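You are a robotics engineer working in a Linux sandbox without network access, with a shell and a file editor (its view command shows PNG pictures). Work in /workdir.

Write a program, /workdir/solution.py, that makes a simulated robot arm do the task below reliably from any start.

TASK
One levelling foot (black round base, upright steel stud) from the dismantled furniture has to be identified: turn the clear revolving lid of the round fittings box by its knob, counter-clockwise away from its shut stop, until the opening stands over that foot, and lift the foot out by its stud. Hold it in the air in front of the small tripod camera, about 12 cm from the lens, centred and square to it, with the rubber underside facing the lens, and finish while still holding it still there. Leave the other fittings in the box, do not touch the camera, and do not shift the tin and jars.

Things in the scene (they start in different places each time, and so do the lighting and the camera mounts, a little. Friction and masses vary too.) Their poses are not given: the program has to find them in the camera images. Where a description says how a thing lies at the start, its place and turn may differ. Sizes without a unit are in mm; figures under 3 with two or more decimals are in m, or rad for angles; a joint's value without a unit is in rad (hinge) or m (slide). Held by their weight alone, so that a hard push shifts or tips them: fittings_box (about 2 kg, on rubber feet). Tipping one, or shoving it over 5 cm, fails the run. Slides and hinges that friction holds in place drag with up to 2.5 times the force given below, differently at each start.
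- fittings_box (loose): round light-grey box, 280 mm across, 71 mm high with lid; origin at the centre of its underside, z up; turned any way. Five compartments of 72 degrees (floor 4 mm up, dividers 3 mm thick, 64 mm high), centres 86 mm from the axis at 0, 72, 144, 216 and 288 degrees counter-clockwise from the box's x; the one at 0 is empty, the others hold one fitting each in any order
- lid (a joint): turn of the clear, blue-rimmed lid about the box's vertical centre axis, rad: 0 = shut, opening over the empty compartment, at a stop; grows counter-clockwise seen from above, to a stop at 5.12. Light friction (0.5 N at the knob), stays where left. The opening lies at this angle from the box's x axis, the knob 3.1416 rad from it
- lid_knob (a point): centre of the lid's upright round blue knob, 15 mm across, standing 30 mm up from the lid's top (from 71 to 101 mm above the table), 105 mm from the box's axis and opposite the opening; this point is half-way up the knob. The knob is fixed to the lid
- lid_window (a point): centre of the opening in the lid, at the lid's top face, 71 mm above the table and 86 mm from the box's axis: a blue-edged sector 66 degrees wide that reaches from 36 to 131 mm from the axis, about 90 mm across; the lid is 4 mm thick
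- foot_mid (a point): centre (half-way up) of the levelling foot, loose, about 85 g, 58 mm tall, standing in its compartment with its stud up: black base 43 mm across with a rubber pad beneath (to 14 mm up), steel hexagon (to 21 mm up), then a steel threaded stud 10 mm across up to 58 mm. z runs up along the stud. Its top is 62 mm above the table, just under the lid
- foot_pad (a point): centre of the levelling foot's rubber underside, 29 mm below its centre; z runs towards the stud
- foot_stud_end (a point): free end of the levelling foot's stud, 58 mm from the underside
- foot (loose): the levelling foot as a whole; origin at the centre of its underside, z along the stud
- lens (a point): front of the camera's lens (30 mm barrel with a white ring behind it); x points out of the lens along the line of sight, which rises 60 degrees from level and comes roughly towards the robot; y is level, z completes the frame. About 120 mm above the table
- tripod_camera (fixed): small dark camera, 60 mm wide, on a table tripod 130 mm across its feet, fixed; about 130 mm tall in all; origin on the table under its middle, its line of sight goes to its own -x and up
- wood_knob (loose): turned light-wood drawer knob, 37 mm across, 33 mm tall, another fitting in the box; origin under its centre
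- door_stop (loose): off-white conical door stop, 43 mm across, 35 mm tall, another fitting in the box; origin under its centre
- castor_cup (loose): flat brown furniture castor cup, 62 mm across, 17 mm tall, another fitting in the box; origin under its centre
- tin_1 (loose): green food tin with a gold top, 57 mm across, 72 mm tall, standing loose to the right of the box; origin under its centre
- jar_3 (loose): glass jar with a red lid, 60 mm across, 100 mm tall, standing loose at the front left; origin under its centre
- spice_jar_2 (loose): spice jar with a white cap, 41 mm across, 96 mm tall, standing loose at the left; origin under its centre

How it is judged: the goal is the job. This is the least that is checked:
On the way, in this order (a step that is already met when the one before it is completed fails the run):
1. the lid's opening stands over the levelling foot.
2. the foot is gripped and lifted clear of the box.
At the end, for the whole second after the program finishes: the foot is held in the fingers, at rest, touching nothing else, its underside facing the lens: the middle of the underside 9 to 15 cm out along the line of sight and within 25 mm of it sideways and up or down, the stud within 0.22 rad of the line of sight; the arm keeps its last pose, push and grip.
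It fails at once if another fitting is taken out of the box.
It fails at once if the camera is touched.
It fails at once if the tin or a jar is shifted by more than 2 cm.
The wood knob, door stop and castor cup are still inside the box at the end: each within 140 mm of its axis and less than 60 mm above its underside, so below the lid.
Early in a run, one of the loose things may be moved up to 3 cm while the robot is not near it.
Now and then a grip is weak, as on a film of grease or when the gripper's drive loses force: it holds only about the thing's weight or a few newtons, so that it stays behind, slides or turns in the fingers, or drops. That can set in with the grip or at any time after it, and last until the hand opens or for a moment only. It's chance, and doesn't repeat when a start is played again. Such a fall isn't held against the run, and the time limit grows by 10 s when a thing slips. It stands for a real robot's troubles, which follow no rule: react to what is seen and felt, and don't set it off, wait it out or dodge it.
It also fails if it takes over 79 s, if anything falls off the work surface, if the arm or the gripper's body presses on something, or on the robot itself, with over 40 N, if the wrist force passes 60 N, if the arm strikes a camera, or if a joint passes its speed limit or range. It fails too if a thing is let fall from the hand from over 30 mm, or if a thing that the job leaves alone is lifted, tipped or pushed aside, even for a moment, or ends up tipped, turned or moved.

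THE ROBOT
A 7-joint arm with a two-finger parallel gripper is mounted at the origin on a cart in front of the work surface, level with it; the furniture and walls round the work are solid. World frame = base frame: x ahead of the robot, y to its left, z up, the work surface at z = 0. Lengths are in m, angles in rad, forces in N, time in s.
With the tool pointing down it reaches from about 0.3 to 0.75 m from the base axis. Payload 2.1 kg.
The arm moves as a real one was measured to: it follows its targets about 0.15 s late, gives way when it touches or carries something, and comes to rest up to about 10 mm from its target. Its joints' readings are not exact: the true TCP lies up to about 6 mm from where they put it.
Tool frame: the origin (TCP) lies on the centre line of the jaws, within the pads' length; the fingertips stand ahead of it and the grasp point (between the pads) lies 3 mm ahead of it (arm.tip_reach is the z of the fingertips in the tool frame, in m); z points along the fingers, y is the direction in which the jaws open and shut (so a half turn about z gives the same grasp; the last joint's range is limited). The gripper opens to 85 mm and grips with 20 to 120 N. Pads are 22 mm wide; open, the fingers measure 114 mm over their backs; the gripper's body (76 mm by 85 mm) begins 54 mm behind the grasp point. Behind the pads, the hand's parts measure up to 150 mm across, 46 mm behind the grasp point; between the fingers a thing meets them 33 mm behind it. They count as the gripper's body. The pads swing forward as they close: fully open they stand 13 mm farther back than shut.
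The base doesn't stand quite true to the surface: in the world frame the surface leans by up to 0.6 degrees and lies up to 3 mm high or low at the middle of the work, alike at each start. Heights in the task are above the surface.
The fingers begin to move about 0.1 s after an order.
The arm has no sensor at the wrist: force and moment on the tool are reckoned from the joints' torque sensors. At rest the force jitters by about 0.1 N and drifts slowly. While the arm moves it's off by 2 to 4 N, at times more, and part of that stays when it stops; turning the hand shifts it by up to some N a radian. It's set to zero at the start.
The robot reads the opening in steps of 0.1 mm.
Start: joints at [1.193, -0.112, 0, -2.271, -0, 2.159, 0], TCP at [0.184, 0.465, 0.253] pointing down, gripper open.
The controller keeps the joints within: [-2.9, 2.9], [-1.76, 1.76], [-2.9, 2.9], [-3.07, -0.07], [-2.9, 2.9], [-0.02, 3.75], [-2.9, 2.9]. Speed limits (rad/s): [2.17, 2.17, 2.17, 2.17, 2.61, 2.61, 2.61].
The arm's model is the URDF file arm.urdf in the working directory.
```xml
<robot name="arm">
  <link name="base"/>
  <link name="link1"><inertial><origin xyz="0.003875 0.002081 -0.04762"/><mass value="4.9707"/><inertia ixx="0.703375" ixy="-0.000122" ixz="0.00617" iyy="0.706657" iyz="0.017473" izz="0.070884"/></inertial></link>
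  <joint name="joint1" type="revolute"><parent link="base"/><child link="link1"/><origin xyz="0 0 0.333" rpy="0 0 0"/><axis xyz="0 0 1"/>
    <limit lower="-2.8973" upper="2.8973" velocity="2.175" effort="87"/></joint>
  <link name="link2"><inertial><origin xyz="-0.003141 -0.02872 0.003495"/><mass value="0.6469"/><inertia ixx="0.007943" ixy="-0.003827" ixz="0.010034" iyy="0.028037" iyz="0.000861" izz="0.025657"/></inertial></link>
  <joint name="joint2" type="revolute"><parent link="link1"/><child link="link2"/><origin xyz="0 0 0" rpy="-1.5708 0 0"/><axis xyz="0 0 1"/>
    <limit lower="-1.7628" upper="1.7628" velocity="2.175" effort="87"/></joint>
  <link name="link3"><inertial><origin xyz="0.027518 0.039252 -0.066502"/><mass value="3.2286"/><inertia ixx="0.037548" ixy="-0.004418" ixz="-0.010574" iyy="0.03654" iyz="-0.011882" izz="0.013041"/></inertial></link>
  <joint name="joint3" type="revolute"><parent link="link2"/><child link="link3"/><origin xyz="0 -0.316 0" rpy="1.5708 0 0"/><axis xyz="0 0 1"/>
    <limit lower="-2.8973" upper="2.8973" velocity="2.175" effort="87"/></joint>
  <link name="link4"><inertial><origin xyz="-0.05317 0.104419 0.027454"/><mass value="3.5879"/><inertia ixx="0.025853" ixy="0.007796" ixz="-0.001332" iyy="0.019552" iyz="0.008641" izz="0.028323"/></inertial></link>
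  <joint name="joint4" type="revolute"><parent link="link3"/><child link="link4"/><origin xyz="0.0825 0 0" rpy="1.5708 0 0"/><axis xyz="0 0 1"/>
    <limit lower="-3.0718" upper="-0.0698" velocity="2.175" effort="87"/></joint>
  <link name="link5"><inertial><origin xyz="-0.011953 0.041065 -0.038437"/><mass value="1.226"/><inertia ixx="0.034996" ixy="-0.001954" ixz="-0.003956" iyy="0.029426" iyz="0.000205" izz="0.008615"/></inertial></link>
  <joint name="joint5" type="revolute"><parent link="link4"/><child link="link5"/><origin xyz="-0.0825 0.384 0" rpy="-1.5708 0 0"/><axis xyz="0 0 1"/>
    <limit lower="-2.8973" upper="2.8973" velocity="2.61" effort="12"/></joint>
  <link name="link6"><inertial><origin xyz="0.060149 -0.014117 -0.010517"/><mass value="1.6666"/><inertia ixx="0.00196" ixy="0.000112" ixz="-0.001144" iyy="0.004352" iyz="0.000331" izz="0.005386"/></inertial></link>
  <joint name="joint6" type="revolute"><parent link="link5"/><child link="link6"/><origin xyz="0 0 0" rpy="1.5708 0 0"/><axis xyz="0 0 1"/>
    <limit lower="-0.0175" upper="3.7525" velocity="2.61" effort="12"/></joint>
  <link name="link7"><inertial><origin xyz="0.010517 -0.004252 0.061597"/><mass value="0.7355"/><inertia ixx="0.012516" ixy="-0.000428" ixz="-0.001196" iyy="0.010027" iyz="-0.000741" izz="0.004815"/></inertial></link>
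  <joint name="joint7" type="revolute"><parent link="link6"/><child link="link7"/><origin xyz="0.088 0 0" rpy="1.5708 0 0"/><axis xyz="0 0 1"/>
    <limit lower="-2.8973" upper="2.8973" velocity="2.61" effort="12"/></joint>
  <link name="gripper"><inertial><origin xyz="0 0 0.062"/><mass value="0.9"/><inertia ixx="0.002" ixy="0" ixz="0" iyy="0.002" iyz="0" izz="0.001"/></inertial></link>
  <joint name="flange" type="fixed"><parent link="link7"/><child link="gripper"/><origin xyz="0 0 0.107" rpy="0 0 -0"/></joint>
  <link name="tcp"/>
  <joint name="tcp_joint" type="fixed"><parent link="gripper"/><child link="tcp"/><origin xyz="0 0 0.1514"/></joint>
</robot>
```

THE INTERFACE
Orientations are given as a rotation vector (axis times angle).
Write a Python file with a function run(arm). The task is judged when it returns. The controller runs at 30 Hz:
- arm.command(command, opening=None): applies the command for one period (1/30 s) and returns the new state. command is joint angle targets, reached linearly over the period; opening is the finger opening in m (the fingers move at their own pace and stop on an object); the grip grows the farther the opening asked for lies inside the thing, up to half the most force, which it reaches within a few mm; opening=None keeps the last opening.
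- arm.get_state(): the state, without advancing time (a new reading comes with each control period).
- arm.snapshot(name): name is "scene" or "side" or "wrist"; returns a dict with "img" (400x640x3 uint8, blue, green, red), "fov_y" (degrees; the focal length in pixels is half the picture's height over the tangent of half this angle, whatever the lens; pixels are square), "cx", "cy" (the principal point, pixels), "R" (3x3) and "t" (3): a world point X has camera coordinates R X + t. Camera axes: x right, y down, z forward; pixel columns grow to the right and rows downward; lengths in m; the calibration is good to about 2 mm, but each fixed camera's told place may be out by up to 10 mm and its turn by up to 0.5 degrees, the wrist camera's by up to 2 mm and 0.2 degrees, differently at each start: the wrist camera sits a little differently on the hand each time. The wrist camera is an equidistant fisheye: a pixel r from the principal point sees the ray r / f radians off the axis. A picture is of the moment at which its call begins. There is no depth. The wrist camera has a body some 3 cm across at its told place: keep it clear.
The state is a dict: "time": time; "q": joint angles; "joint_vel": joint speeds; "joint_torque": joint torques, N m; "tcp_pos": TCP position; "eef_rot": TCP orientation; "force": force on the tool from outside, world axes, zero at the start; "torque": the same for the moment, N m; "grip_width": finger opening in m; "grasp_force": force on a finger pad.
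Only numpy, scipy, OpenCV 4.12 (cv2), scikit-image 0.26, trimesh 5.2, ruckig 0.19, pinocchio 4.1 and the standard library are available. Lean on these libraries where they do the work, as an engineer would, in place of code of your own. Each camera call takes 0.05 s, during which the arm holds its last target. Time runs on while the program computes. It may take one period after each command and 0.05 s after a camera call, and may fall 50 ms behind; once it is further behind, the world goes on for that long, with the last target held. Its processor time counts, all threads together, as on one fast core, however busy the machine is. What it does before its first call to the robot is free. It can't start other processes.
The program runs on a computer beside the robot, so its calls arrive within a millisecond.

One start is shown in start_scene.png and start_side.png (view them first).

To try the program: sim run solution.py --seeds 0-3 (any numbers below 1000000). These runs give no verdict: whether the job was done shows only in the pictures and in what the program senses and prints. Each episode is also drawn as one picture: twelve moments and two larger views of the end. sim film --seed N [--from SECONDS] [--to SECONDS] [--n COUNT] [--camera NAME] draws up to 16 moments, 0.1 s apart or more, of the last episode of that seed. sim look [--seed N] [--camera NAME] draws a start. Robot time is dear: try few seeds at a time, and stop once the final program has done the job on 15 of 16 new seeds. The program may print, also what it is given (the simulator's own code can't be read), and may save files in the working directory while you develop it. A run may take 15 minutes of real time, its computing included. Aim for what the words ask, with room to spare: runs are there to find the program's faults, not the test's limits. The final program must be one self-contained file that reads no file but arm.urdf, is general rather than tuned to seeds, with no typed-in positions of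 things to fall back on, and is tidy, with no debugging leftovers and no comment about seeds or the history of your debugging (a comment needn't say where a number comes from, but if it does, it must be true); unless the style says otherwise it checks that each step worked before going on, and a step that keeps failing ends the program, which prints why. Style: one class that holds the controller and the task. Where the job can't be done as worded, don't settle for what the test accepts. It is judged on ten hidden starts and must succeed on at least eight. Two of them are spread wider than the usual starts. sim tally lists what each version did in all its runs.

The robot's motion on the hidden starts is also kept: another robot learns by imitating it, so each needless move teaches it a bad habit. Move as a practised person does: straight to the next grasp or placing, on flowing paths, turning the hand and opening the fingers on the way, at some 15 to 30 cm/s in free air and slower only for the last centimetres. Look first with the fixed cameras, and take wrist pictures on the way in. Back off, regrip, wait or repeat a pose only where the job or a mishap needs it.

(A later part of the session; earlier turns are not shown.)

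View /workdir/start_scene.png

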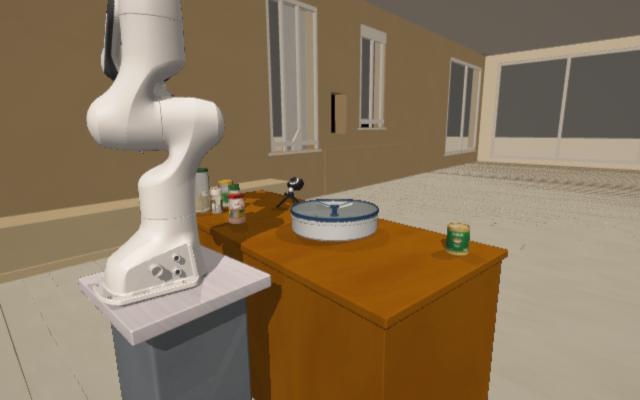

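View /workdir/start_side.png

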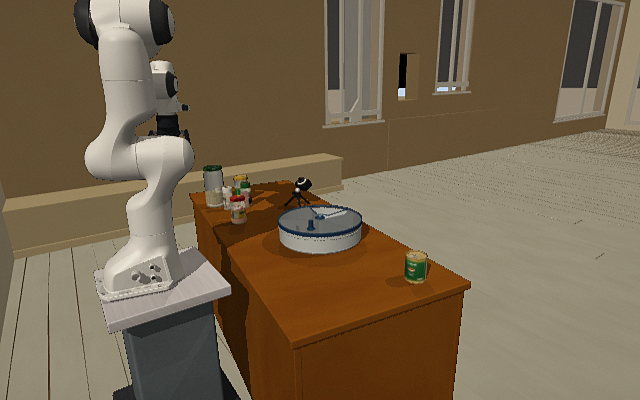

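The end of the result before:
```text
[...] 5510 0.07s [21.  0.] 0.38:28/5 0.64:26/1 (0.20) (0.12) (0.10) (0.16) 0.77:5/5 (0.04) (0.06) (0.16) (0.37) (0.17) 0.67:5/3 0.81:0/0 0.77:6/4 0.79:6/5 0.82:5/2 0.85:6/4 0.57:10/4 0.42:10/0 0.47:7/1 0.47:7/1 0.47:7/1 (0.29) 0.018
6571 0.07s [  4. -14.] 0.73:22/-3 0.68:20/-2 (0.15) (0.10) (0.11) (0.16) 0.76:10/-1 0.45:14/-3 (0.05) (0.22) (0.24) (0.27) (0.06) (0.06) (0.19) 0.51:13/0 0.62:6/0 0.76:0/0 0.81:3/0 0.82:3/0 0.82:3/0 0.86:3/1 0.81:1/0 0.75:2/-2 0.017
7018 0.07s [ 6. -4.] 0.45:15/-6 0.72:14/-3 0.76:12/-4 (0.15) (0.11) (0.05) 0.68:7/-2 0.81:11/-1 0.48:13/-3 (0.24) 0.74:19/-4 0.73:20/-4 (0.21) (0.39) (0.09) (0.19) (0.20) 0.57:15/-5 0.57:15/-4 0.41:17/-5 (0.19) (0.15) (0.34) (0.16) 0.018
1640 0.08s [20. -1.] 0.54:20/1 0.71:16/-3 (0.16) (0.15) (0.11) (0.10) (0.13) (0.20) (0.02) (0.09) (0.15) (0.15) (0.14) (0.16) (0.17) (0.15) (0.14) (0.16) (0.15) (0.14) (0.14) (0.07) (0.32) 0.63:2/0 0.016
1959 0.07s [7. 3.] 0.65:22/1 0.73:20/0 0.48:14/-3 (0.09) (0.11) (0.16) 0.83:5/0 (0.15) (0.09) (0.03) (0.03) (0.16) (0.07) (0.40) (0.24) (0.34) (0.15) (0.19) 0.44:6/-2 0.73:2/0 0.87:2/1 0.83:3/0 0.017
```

```bash
cd /workdir; sed -n 55,520p solution.py; awk 'length>120{print FILENAME": "FNR}' solution.py; wc -l solution.py
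```

```text
                 (0.038, 0.062, -0.075), (0.038, 0.043, -0.120), (0.070, 0.070, -0.165), (0.070, 0.070, -0.230)]
WRIST_CAMERA = (-0.098, 0.015, -0.105)

# A hand pose is (x, y, z, yaw, tilt about world x, tilt about world y); with no tilt the hand points down.
TRAVEL, HEIGHT = (0, 1, 3, 4, 5), (2,)
READY_OPENING = 0.030
FINGER_DELAY = 0.15                       # s; the order to close is given this long before the hand arrives
FIRM_GRIP = 30.0                          # N
LOOK_HEIGHT, CARRY_HEIGHT, HOP = 0.25, 0.22, 0.085
MOST_MISHAPS = 6


class FootInspection:
    """The task, the arm's controller and the reading of the pictures."""

    def __init__(self, arm):
        self.arm = arm
        self.model = pin.buildModelFromUrdf("arm.urdf")
        self.data = self.model.createData()
        self.tcp, self.flange = self.model.getFrameId("tcp"), self.model.getFrameId("gripper")
        self.state = arm.get_state()
        self.joints = np.array(self.state["q"])
        self.history = deque(maxlen=8)
        self.speed, self.trim = np.zeros(7), np.zeros(7)
        self.opening = READY_OPENING
        self.clock, self.lead, self.last_look = 0.0, 0.0, 0.0
        self.held_up = 0.0            # how much higher the hand is than it should be by now
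        x_axis = self.hand_rotation()[:, 0]
        self.goal = np.r_[self.state["tcp_pos"], np.arctan2(x_axis[1], x_axis[0]), 0, 0]
        self.plans = {}
        self.mishaps = 0

        self.lid = None               # x, y, height of its top, angle of the window
        self.shut_angle = None        # the window's angle before the lid is first turned
        self.lid_turned = False
        self.knob = None              # the middle of the knob's collar
        self.tripod = None            # x, y, z, turn
        self.tripod_seen = False      # by the wrist camera
        self.foot, self.foot_axis, self.foot_lost = None, UP, False
        self.foot_angle = None        # the window's angle that puts it over the foot
        self.foot_score = 0.0
        self.held, self.held_pitch = None, 0.0   # the foot's place in the tool frame and its turn between the pads
        self.held_seen = None
        self.cells = self.grid(np.arange(0.1, 0.9, 0.01), np.arange(-0.7, 0.7, 0.01), 0.0).reshape(80, 140, 3)
        self.times_bare, self.times_seen = np.zeros((2, 80, 140))
        self.table, self.clutter = None, np.zeros((0, 3))

    # ------------------------------------------------------------------ the task

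    def run(self):
        try:
            self.first_look()
            self.spot_foot()
            while not self.next_step():
                pass
            print("Done: the foot is held in front of the lens.")
        except RuntimeError as reason:
            self.stop()
            print("Stopped:", reason)

    def next_step(self):
        """Do what the foot's present situation calls for; true when the job is done."""
        if self.foot_lost:
            self.find_foot_again()
        elif self.foot_covered():
            self.turn_lid()
        elif self.foot_axis[2] > 0.9:
            return self.pick_standing() and self.show_foot()
        elif self.pick_lying():
            self.set_down(self.free_place_on_lid())
        return False

    def mishap(self, what, foot_lost=False):
        """Stop after a step that did not work, and give up when there have been too many. Always false."""
        self.mishaps += 1
        if self.mishaps >= MOST_MISHAPS:
            raise RuntimeError(f"too many mishaps; the last: {what}")
        print(f"Mishap at {self.state['time']:.1f} s: {what}")
        self.foot_lost = foot_lost
        self.stop()
        return False

    def first_look(self):
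        """Rough poses of the lid and the tripod from the fixed cameras."""
        views = [self.picture(name) for name in ("side", "scene")]
        fits = [self.fit_lid(view, self.cells.reshape(-1, 3)[:, :2], LID_TOP) for view in views]
        pose, rim, _ = max(fits, key=lambda fit: fit[1] + fit[2])
        if rim < 0.3:
            raise RuntimeError("the fixed cameras do not show the box")
        self.lid, self.shut_angle = np.r_[pose[:2], LID_TOP, pose[3]], pose[3]

        # The lid's apparent height tells by how much each camera's view of the table is out.
        dark = sum(self.head_score(view, self.cells + (HEAD[2] + np.clip(fit[0][2] - LID_TOP, -0.02, 0.02)) * UP)
                   for view, fit in zip(views, fits))
        dark *= (np.linalg.norm(self.cells[..., :2] - pose[:2], axis=2) > RIM_RADIUS + 0.03) & (self.cells[..., 0] > 0.3)
        head = self.cells.reshape(-1, 3)[dark.argmax()]
        self.tripod = np.r_[head - self.polar(HEAD[0], self.bearing(head)), self.bearing(head)]

    def spot_foot(self):
        """Head for the box until the foot shows through the lid; this usually happens well before arriving."""
        for twist in (0.0, -1.2):
            arrived = False
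            while not arrived:
                yaw = self.bearing(self.lid) + twist
                self.aim(TRAVEL, np.r_[self.lid[:2] + self.polar(0.04, yaw)[:2], yaw, 0, 0], 0.28, slack=0.01)
                self.run_for(0.3)
                arrived = self.remaining() == 0
                self.survey(self.look())
                if self.foot_score > (0.38 if arrived else 0.48):
                    return
        raise RuntimeError("the foot cannot be seen in the box")

    def turn_lid(self):
        """Take the knob, with the wrist wound up far enough for the turn, and bring the window over the foot."""
        self.rise(self.lid[2] + HOP, self.lid[2] + KNOB_HEIGHT)
        self.knob, seen = self.lid_point(KNOB_ORBIT, np.pi), []
        twist = self.planned()[0, 3] - self.bearing(self.planned()[0])

        def target():
            turn = self.foot_angle - self.lid[3]
            yaw = self.reachable_yaw(self.lid_point(KNOB_ORBIT, np.pi + turn), self.bearing(self.knob) + twist + turn)
            yaw = self.reachable_yaw(self.knob, yaw - turn, margin=0.15)
            return np.r_[self.knob + (self.arm.tip_reach + 0.009) * UP, yaw, 0, 0]

        def watch(view):
            self.survey(view)
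            seen.append(self.see_knob(view))
            if not any(seen):
                self.knob = self.lid_point(KNOB_ORBIT, np.pi)
            return True

        if not self.come_down(target, self.lid[2] + KNOB_HEIGHT + 0.011, watch, lambda: any(seen)):
            self.foot_lost = False
            return
        if self.grip(KNOB_WIDTH - 0.002, 0.0003):
            self.sweep(self.foot_angle - self.lid[3])
        else:
            self.mishap("the fingers missed the knob")
        self.release()

    def sweep(self, turn):
        """Carry the knob round its circle, the hand turning with it and yielding outwards and upwards."""
        centre = np.r_[self.lid[:2], self.state["tcp_pos"][2]]
        offset = self.state["tcp_pos"] - centre
        start, radius, yaw = self.bearing(offset), np.linalg.norm(offset), self.goal[3]
        # Near the base the first joint swings fast against the hand's turn, and the last joint has to make up for it.
        rate = min(1.6, 2.0 * (1 - KNOB_ORBIT / np.hypot(*centre[:2])))
        path = self.trajectory([0], [0], [0], [turn], [rate], [2.5], [10.0])
        give, turned = np.zeros(2), 0.0
        self.trim[:] = 0
        self.lid_turned = True
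        for t in np.arange(PERIOD, path.duration + LAG, PERIOD):
            asked = path.at_time(min(t, path.duration))[0][0]
            self.hold(np.r_[centre + self.polar(radius + give[0], start + asked, give[1]), yaw + asked, 0, 0])
            self.step(free=False)
            offset = self.state["tcp_pos"] - centre
            give += 0.1 * (np.clip([np.hypot(*offset[:2]) - radius, offset[2]], -0.008, 0.008) - give)
            turned += self.wrap(self.bearing(offset) - start - turned)
            if not self.touching(0.0003):
                self.mishap("the knob slipped out of the fingers")
                break
            if abs(path.at_time(np.clip(t - LAG, 0, path.duration))[0][0] - turned) > 0.12:
                self.hold(np.r_[self.state["tcp_pos"], yaw + turned, 0, 0])
                if abs(turn - turned) > 0.3:
                    self.mishap("the lid will not turn")
                else:
                    self.foot_angle = self.lid[3] + turned
                break
        self.lid[3] += turned

    def pick_standing(self):
        """Come down round the stud of the standing foot and grip it."""
        reach = GRIP_ALONG + self.arm.tip_reach
        self.held, self.held_pitch, self.held_seen = np.array([0, 0, reach]), 0.0, None
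        offset = self.state["tcp_pos"] - self.foot - reach * UP
        if np.hypot(*offset[:2]) < 0.005 and offset[2] < 0.025 and np.abs(self.goal[4:]).max() < 0.1:
            self.move_straight(np.r_[self.foot + reach * UP, self.goal[3], 0, 0])
            return self.grip_stud()

        hover = self.lid[2] + 0.008 if self.foot_in_box() else TRIPOD_TOP + 0.01
        self.rise(self.lid[2] + HOP, self.lid[2] + KNOB_HEIGHT)
        yaws = self.reachable_yaw(self.foot, self.planned()[0, 3] + 0.26 * np.array(sorted(range(-12, 13), key=abs)))
        seen = []

        def target(yaw):
            return np.r_[self.foot + reach * UP, yaw, 0, 0]

        def watch(view):
            nonlocal yaw
            self.see_lid(view, 0.015, least=0.33 if self.foot_in_box() else 0.55)
            if self.foot_covered():
                return self.mishap("the window is not over the foot")
            self.see_tripod(view)
            seen.append(self.see_foot(view))
            if seen[-1] and self.clearance(target(yaw)) < 0.002:
                yaw = self.roomiest([yaw, *yaws], target)
            return True

        yaw = self.roomiest(yaws, target)
        return self.come_down(lambda: target(yaw), hover, watch, lambda: any(seen)) and self.grip_stud()

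    def grip_stud(self):
        """Close on the stud; a grip that feels weak is opened and made afresh."""
        while self.grip(0.0, 0.004):
            if self.state["grasp_force"] > FIRM_GRIP:
                return True
            self.mishap("the grip on the stud is weak")
            self.release()
        self.mishap("the fingers missed the stud", foot_lost=True)
        self.release()
        return False

    def show_foot(self):
        """Lift the foot out and bring its underside onto the line of sight, watching the grip all the way."""
        home, yaw = self.foot.copy(), self.goal[3]
        clear_of = (self.lid[2] + 0.012 if self.foot_in_box() else TRIPOD_TOP) + BASE_DEPTH + self.held[2]
        if self.foot_in_box():
            inwards = (self.lid_point(WINDOW_MID, 0) - self.foot)[:2]
            inwards *= max(0.0, 1 - 0.016 / max(np.linalg.norm(inwards), 1e-6))
            self.aim(TRAVEL, np.r_[self.goal[:2] + inwards, self.goal[3:]], 0.1)
        shifts, rested = 0, 0.0
        while True:
            goal = self.show_pose(yaw)
            lifted = self.planned()[0, 2] > clear_of
            self.aim(HEIGHT, goal[[2]], 0.2)
            if lifted:
                self.aim(TRAVEL, goal[list(TRAVEL)], 0.25)
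            self.step()
            rested = rested + PERIOD if lifted and self.remaining() == 0 else 0.0
            arrived, in_place = rested > 0.12, False
            if arrived or (lifted and self.remaining() > 0.25 and self.clock - self.last_look > 0.4):
                view = self.look()
                self.see_tripod(view, slack=0.008 if arrived else 0.003)
                shifts += self.see_held_foot(view)
                self.step()
                in_place = arrived and np.linalg.norm(self.state["tcp_pos"] - self.show_pose(yaw)[:3]) < 0.005
            if not self.touching(0.004):
                self.foot = self.state["tcp_pos"].copy() if lifted else home
                return self.mishap("the foot slipped out of the fingers", foot_lost=True)
            if shifts >= 3 or not self.held_well():
                self.mishap("the grip on the foot is failing")
                self.set_down(self.free_place_on_lid() if lifted else home - BASE_DEPTH * UP)
                return False
            if in_place and self.tripod_seen:
                return True
            if in_place:
                self.scan(self.see_tripod, self.polar(0.5, np.array([0.5, 0.0, -0.5, 1.0])), "tripod camera")
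            if rested > 0.6:
                raise RuntimeError("the arm cannot reach the place in front of the lens")

    def held_well(self):
        """The grip is firm, and the foot has neither slid to the stud's very end nor swung far."""
        by_the_end = self.held[2] - STUD_END > self.arm.tip_reach - 0.006 or self.state["grip_width"] < 0.006
        return self.state["grasp_force"] > FIRM_GRIP and not by_the_end and abs(self.held_pitch) < 0.5

    def show_pose(self, yaw):
        """The hand pose that puts the held foot on the line of sight, square to the lens."""
        lens, ahead = self.place(np.array([LENS, LENS + SIGHT]), self.tripod[None])[0]
        sight = ahead - lens
        place = lens + (SHOW_DISTANCE + BASE_DEPTH) * sight
        return self.hand_pose(place, self.held, sight, self.reachable_yaw(place, yaw, margin=-0.15), -self.held_pitch)

    # ------------------------------------------------------------------ after a slip

    def find_foot_again(self):
        """Look down from where the hand is, then round about, until the foot is seen at rest."""
        self.opening = READY_OPENING
        self.map_table()
        centre, in_box = self.foot.copy(), self.foot_in_box()

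        def at_rest(view):
            self.see_lid(view, 0.02, least=0.55)
            for _ in range(10):
                place, axis, score = self.find_loose_foot(view)
                if score < 0.73:
                    return False
                self.foot, self.foot_axis = place, axis
                self.run_for(0.2)
                view = self.look()
                if self.see_foot(view) and np.linalg.norm(self.foot - place) < 0.002:
                    self.foot_lost = False
                    return True
            return False

        self.rise(self.lid[2] + HOP if in_box else LOOK_HEIGHT, LOOK_HEIGHT)
        if np.linalg.norm(self.goal[4:]) > 0.6 or not at_rest(self.look()):
            self.rise(LOOK_HEIGHT, TRIPOD_TOP)
            around = self.polar(0.16, self.bearing(centre) + np.array([2, 1, 3, 0]) * np.pi / 2)
            self.scan(at_rest, [centre, *(centre + around), self.lid[:3]], "foot")

    def scan(self, found, places, name):
        """Look straight down on one place after another until found(view) is true."""
        for place in places:
            place = self.polar(np.clip(np.hypot(*place[:2]), 0.33, 0.68), self.bearing(place))
            yaw = self.reachable_yaw(place, self.planned()[0, 3])
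            self.aim(TRAVEL, np.r_[place[:2] + self.polar(0.03, yaw)[:2], yaw, 0, 0], 0.25)
            self.run_for(self.remaining())
            if found(self.look()):
                return
        raise RuntimeError(f"the {name} cannot be found")

    def pick_lying(self):
        """Grip the stud of the foot lying on its side, the hand leaning over the stud's end as far as there is room."""
        found, heading = self.foot.copy(), self.bearing(self.foot_axis)

        def target(way, back=0.0):
            lean, half_turns = way
            stud = self.foot + (0.035 - 0.008 * lean) * self.foot_axis
            depth = (stud[2] - (self.foot[2] - LYING_HEIGHT) - 0.001 - 0.011 * np.sin(lean)) / np.cos(lean)
            yaw = heading + self.wrap(self.bearing(self.foot_axis) - heading) + half_turns * np.pi
            return self.hand_pose(stud, (self.arm.tip_reach - depth + back) * UP, UP, yaw, -lean * (-1) ** half_turns)

        def watch(view):
            self.see_foot(view)
            return np.linalg.norm(self.foot - found) < 0.03 or self.mishap("the foot has rolled on", foot_lost=True)

        half_turns = sorted(range(-2, 3), key=lambda n: abs(heading + n * np.pi - self.goal[3]))
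        way = self.roomiest([(lean, n) for lean in (0.6, 0.4, 0.2, 0.0) for n in half_turns], target)
        if not self.come_down(lambda: target(way, back=0.02), TRIPOD_TOP + 0.01, watch):
            return False
        self.move_straight(target(way))
        self.held = self.hand_rotation().T @ (self.foot - self.state["tcp_pos"]) * [1, 0, 1]
        self.held_pitch = (way[0] + LYING_SLOPE - np.pi / 2) * (-1) ** way[1]
        return self.grip_stud()

    def set_down(self, spot):
        """Stand the held foot on a spot, as nearly upright as the hand can bring it; from there it rights itself."""
        moving = np.linalg.norm(self.planned()[0, :2] - spot[:2]) > 0.025 or self.held_pitch != 0

        def target(way):
            yaw, pitch = way
            askew = abs(pitch + self.held_pitch)
            place = spot + (BASE_DEPTH * np.cos(askew) + BASE_RADIUS * np.sin(askew) - 0.002) * UP
            return self.hand_pose(place, self.held, UP, yaw, pitch)

        def watch(_=None):
            self.foot = self.state["tcp_pos"].copy() if moving else spot
            return self.touching(0.004) or self.mishap("the foot slipped out of the fingers", foot_lost=True)

        way, hover = (self.goal[3], 0.0), spot[2]
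        if moving:
            self.rise(CARRY_HEIGHT, TRIPOD_TOP + 0.02)
            if not watch():
                return
            # A leaning hand is easiest on the arm when it points away from the base.
            yaws = self.bearing(spot) + np.arange(-2.4, 2.41, 0.4)
            yaws = yaws[np.argsort(self.held_pitch * np.cos(yaws - self.bearing(spot)) + 0.1 * np.abs(yaws - way[0]))]
            leans = (1.15, 1.0, 0.87) if abs(self.held_pitch) > 1.35 else (0.87,)
            way = self.roomiest([(yaw, np.clip(-self.held_pitch, -most, most)) for most in leans for yaw in yaws], target)
            hover = target(way)[2] - self.arm.tip_reach + KNOB_HEIGHT + 0.02
        if self.come_down(lambda: target(way), hover, watch, landing=True):
            self.release()
            self.foot, self.foot_axis, self.foot_lost = spot + BASE_DEPTH * UP, UP, way[1] != 0
            self.run_for(abs(way[1] + self.held_pitch))

    def free_place_on_lid(self):
        places = self.lid_point(0.09, np.array([-1.7, 1.7]))
        return places[np.linalg.norm(places - self.state["tcp_pos"], axis=1).argmin()]

    # ------------------------------------------------------------------ moves shared by the steps

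    def come_down(self, target, hover, watch, sure=lambda: True, landing=False):
        """Travel to a pose that wrist pictures keep refining; the fingertips sink below hover only when over it.

        False if watch(view) calls the move off, if the thing is never seen for sure, or if the hand meets something
        (which, when landing, just ends the move)."""
        hover += self.arm.tip_reach
        speed = 0.1 if landing else 0.16
        sinking, waited, forces = False, 0.0, deque(maxlen=12)
        while not sinking or self.remaining() > (0.0 if landing else FINGER_DELAY):
            goal = target()
            self.aim(TRAVEL, goal[list(TRAVEL)], 0.25)
            above = self.state["tcp_pos"][2] - hover
            aside = np.linalg.norm(self.state["tcp_pos"][:2] - goal[:2])
            nearly_there = self.remaining(TRAVEL) < 0.45
            sinking = sinking or (nearly_there and aside < 0.005 + 0.4 * max(above, 0) and sure())
            if sinking:
                self.aim(HEIGHT, goal[[2]], speed)
            elif self.remaining(TRAVEL) < 0.25 + above / speed:
                self.aim(HEIGHT, [hover], speed)
            waited += PERIOD * (not sinking and self.remaining() < 0.45)
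            if waited > 1.5:
                return self.mishap("what was to be gripped is not under the hand", foot_lost=True)
            if (above > 0 or not sinking) and self.clock - self.last_look > 0.33 and not watch(self.look()):
                return False
            self.step()
            forces.append(self.state["force"][2])
            if sinking and self.held_up > 0.005 and forces[-1] - min(forces) > (5.0 if landing else 9.0):
                self.hold(np.r_[self.state["tcp_pos"], self.planned()[0, 3:]])
                return landing or self.mishap("the hand met something on its way down", foot_lost=True)
        return True

    def rise(self, height, over):
        """Start going up to a height, and go on once the fingertips are higher than over."""
        self.aim(HEIGHT, [max(height, self.goal[2])], 0.2)
        while self.planned()[0, 2] - self.arm.tip_reach < over and self.remaining(HEIGHT) > 0:
            self.step()

    def move_straight(self, pose):
        """A short, slow move; if it ends with the fingertips on something, they stop pressing on it."""
        self.aim(TRAVEL + HEIGHT, pose[list(TRAVEL + HEIGHT)], 0.06)
        self.run_for(self.remaining() + LAG)
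        self.hold(pose + max(0.0, self.held_up - 0.002) * np.eye(6)[2])

    def grip(self, opening, least):
        """Close the fingers; true if something stops them at least this far short of the opening asked for."""
        self.opening = opening
        for _ in range(30):
            before = self.state["grip_width"]
            self.step(free=before > 0.025)
            if before < READY_OPENING - 0.005 and before - self.state["grip_width"] < 0.0004:
                break
        return self.touching(least) and self.state["grip_width"] < 0.022

    def touching(self, least):
        return self.state["grip_width"] > self.opening + least

    def release(self):
        self.opening = READY_OPENING
        for _ in range(15):
            self.step(free=False)
            if self.state["grip_width"] > 0.019:
                break

    # ------------------------------------------------------------------ the layout of the things

    def lid_point(self, radius, angle):
        return self.lid[:3] + self.polar(radius, self.lid[3] + angle)

    def foot_in_box(self):
        return np.linalg.norm(self.foot[:2] - self.lid[:2]) < RIM_RADIUS and self.foot[2] < self.lid[2]

    def foot_covered(self):
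        return self.foot_in_box() and abs(self.foot_angle - self.lid[3]) > 0.15

    def clearance(self, pose):
        """The least distance from the part-open hand, at a pose and on its way down, to the things on the table."""
        border = self.grid(np.linspace(-1, 1, 5), np.linspace(-1, 1, 5), 1.0)
        points = np.r_[np.concatenate([border * section for section in HAND_SECTIONS]), [WRIST_CAMERA]]
        points = pose[:3] + points @ self.rotation(pose).T
        offset = points - self.lid[:3]
        radius, angle = np.hypot(*offset[:, :2].T), np.arctan2(offset[:, 1], offset[:, 0])
        compartment = self.shut_angle + COMPARTMENT * np.round((self.lid[3] - self.shut_angle) / COMPARTMENT)
        sideways = np.minimum(WINDOW_HALF - np.abs(self.wrap(angle - self.lid[3])),
                              COMPARTMENT / 2 - np.abs(self.wrap(angle - compartment + LID_AJAR)))
        in_window = np.min([radius * sideways, radius - WINDOW_INNER, WINDOW_OUTER - radius], axis=0)
        to_box = np.max([in_window, radius - RIM_RADIUS - 0.003, offset[:, 2] + 0.005], axis=0).min()

        # Everything else counts as upright posts: x, y, top and radius.
        posts = [np.r_[self.lid_point(KNOB_ORBIT, np.pi) + KNOB_HEIGHT * UP, KNOB_WIDTH / 2]]
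        posts += [np.r_[cell + JAR_TOP * UP, 0.018] for cell in self.clutter if np.hypot(*(cell - pose[:3])[:2]) < 0.2]
        legs = self.grid([0.02, 0.033, 0.046, 0.06], np.array([0, 2, 4]) * np.pi / 3)
        tops = np.r_[[[HEAD[0], 0, TRIPOD_TOP], [0, 0, BALL_HEIGHT + 0.01]], self.polar(*legs.T, 0.07 - legs[:, 0])]
        posts += list(np.c_[self.place(tops + 0.008 * UP, self.tripod[None])[0], [0.048, 0.024] + [0.013] * len(legs)])
        posts = np.array(posts)
        offset = points[:, None] - posts[:, :3]
        return min(to_box, np.maximum(np.hypot(offset[..., 0], offset[..., 1]) - posts[:, 3], offset[..., 2]).min())

    def roomiest(self, ways, target):
        """The first of the ways whose pose target(way) is in reach with room to spare, or else the roomiest."""
        best, best_gap = None, -0.012 if self.foot_in_box() else -0.004
        for way in ways:
            gap = self.clearance(target(way))
            if gap > best_gap and self.in_reach(target(way)):
                best, best_gap = way, gap
                if gap > 0.004:
solution.py: 149
solution.py: 403
solution.py: 737
1065 solution.py
```

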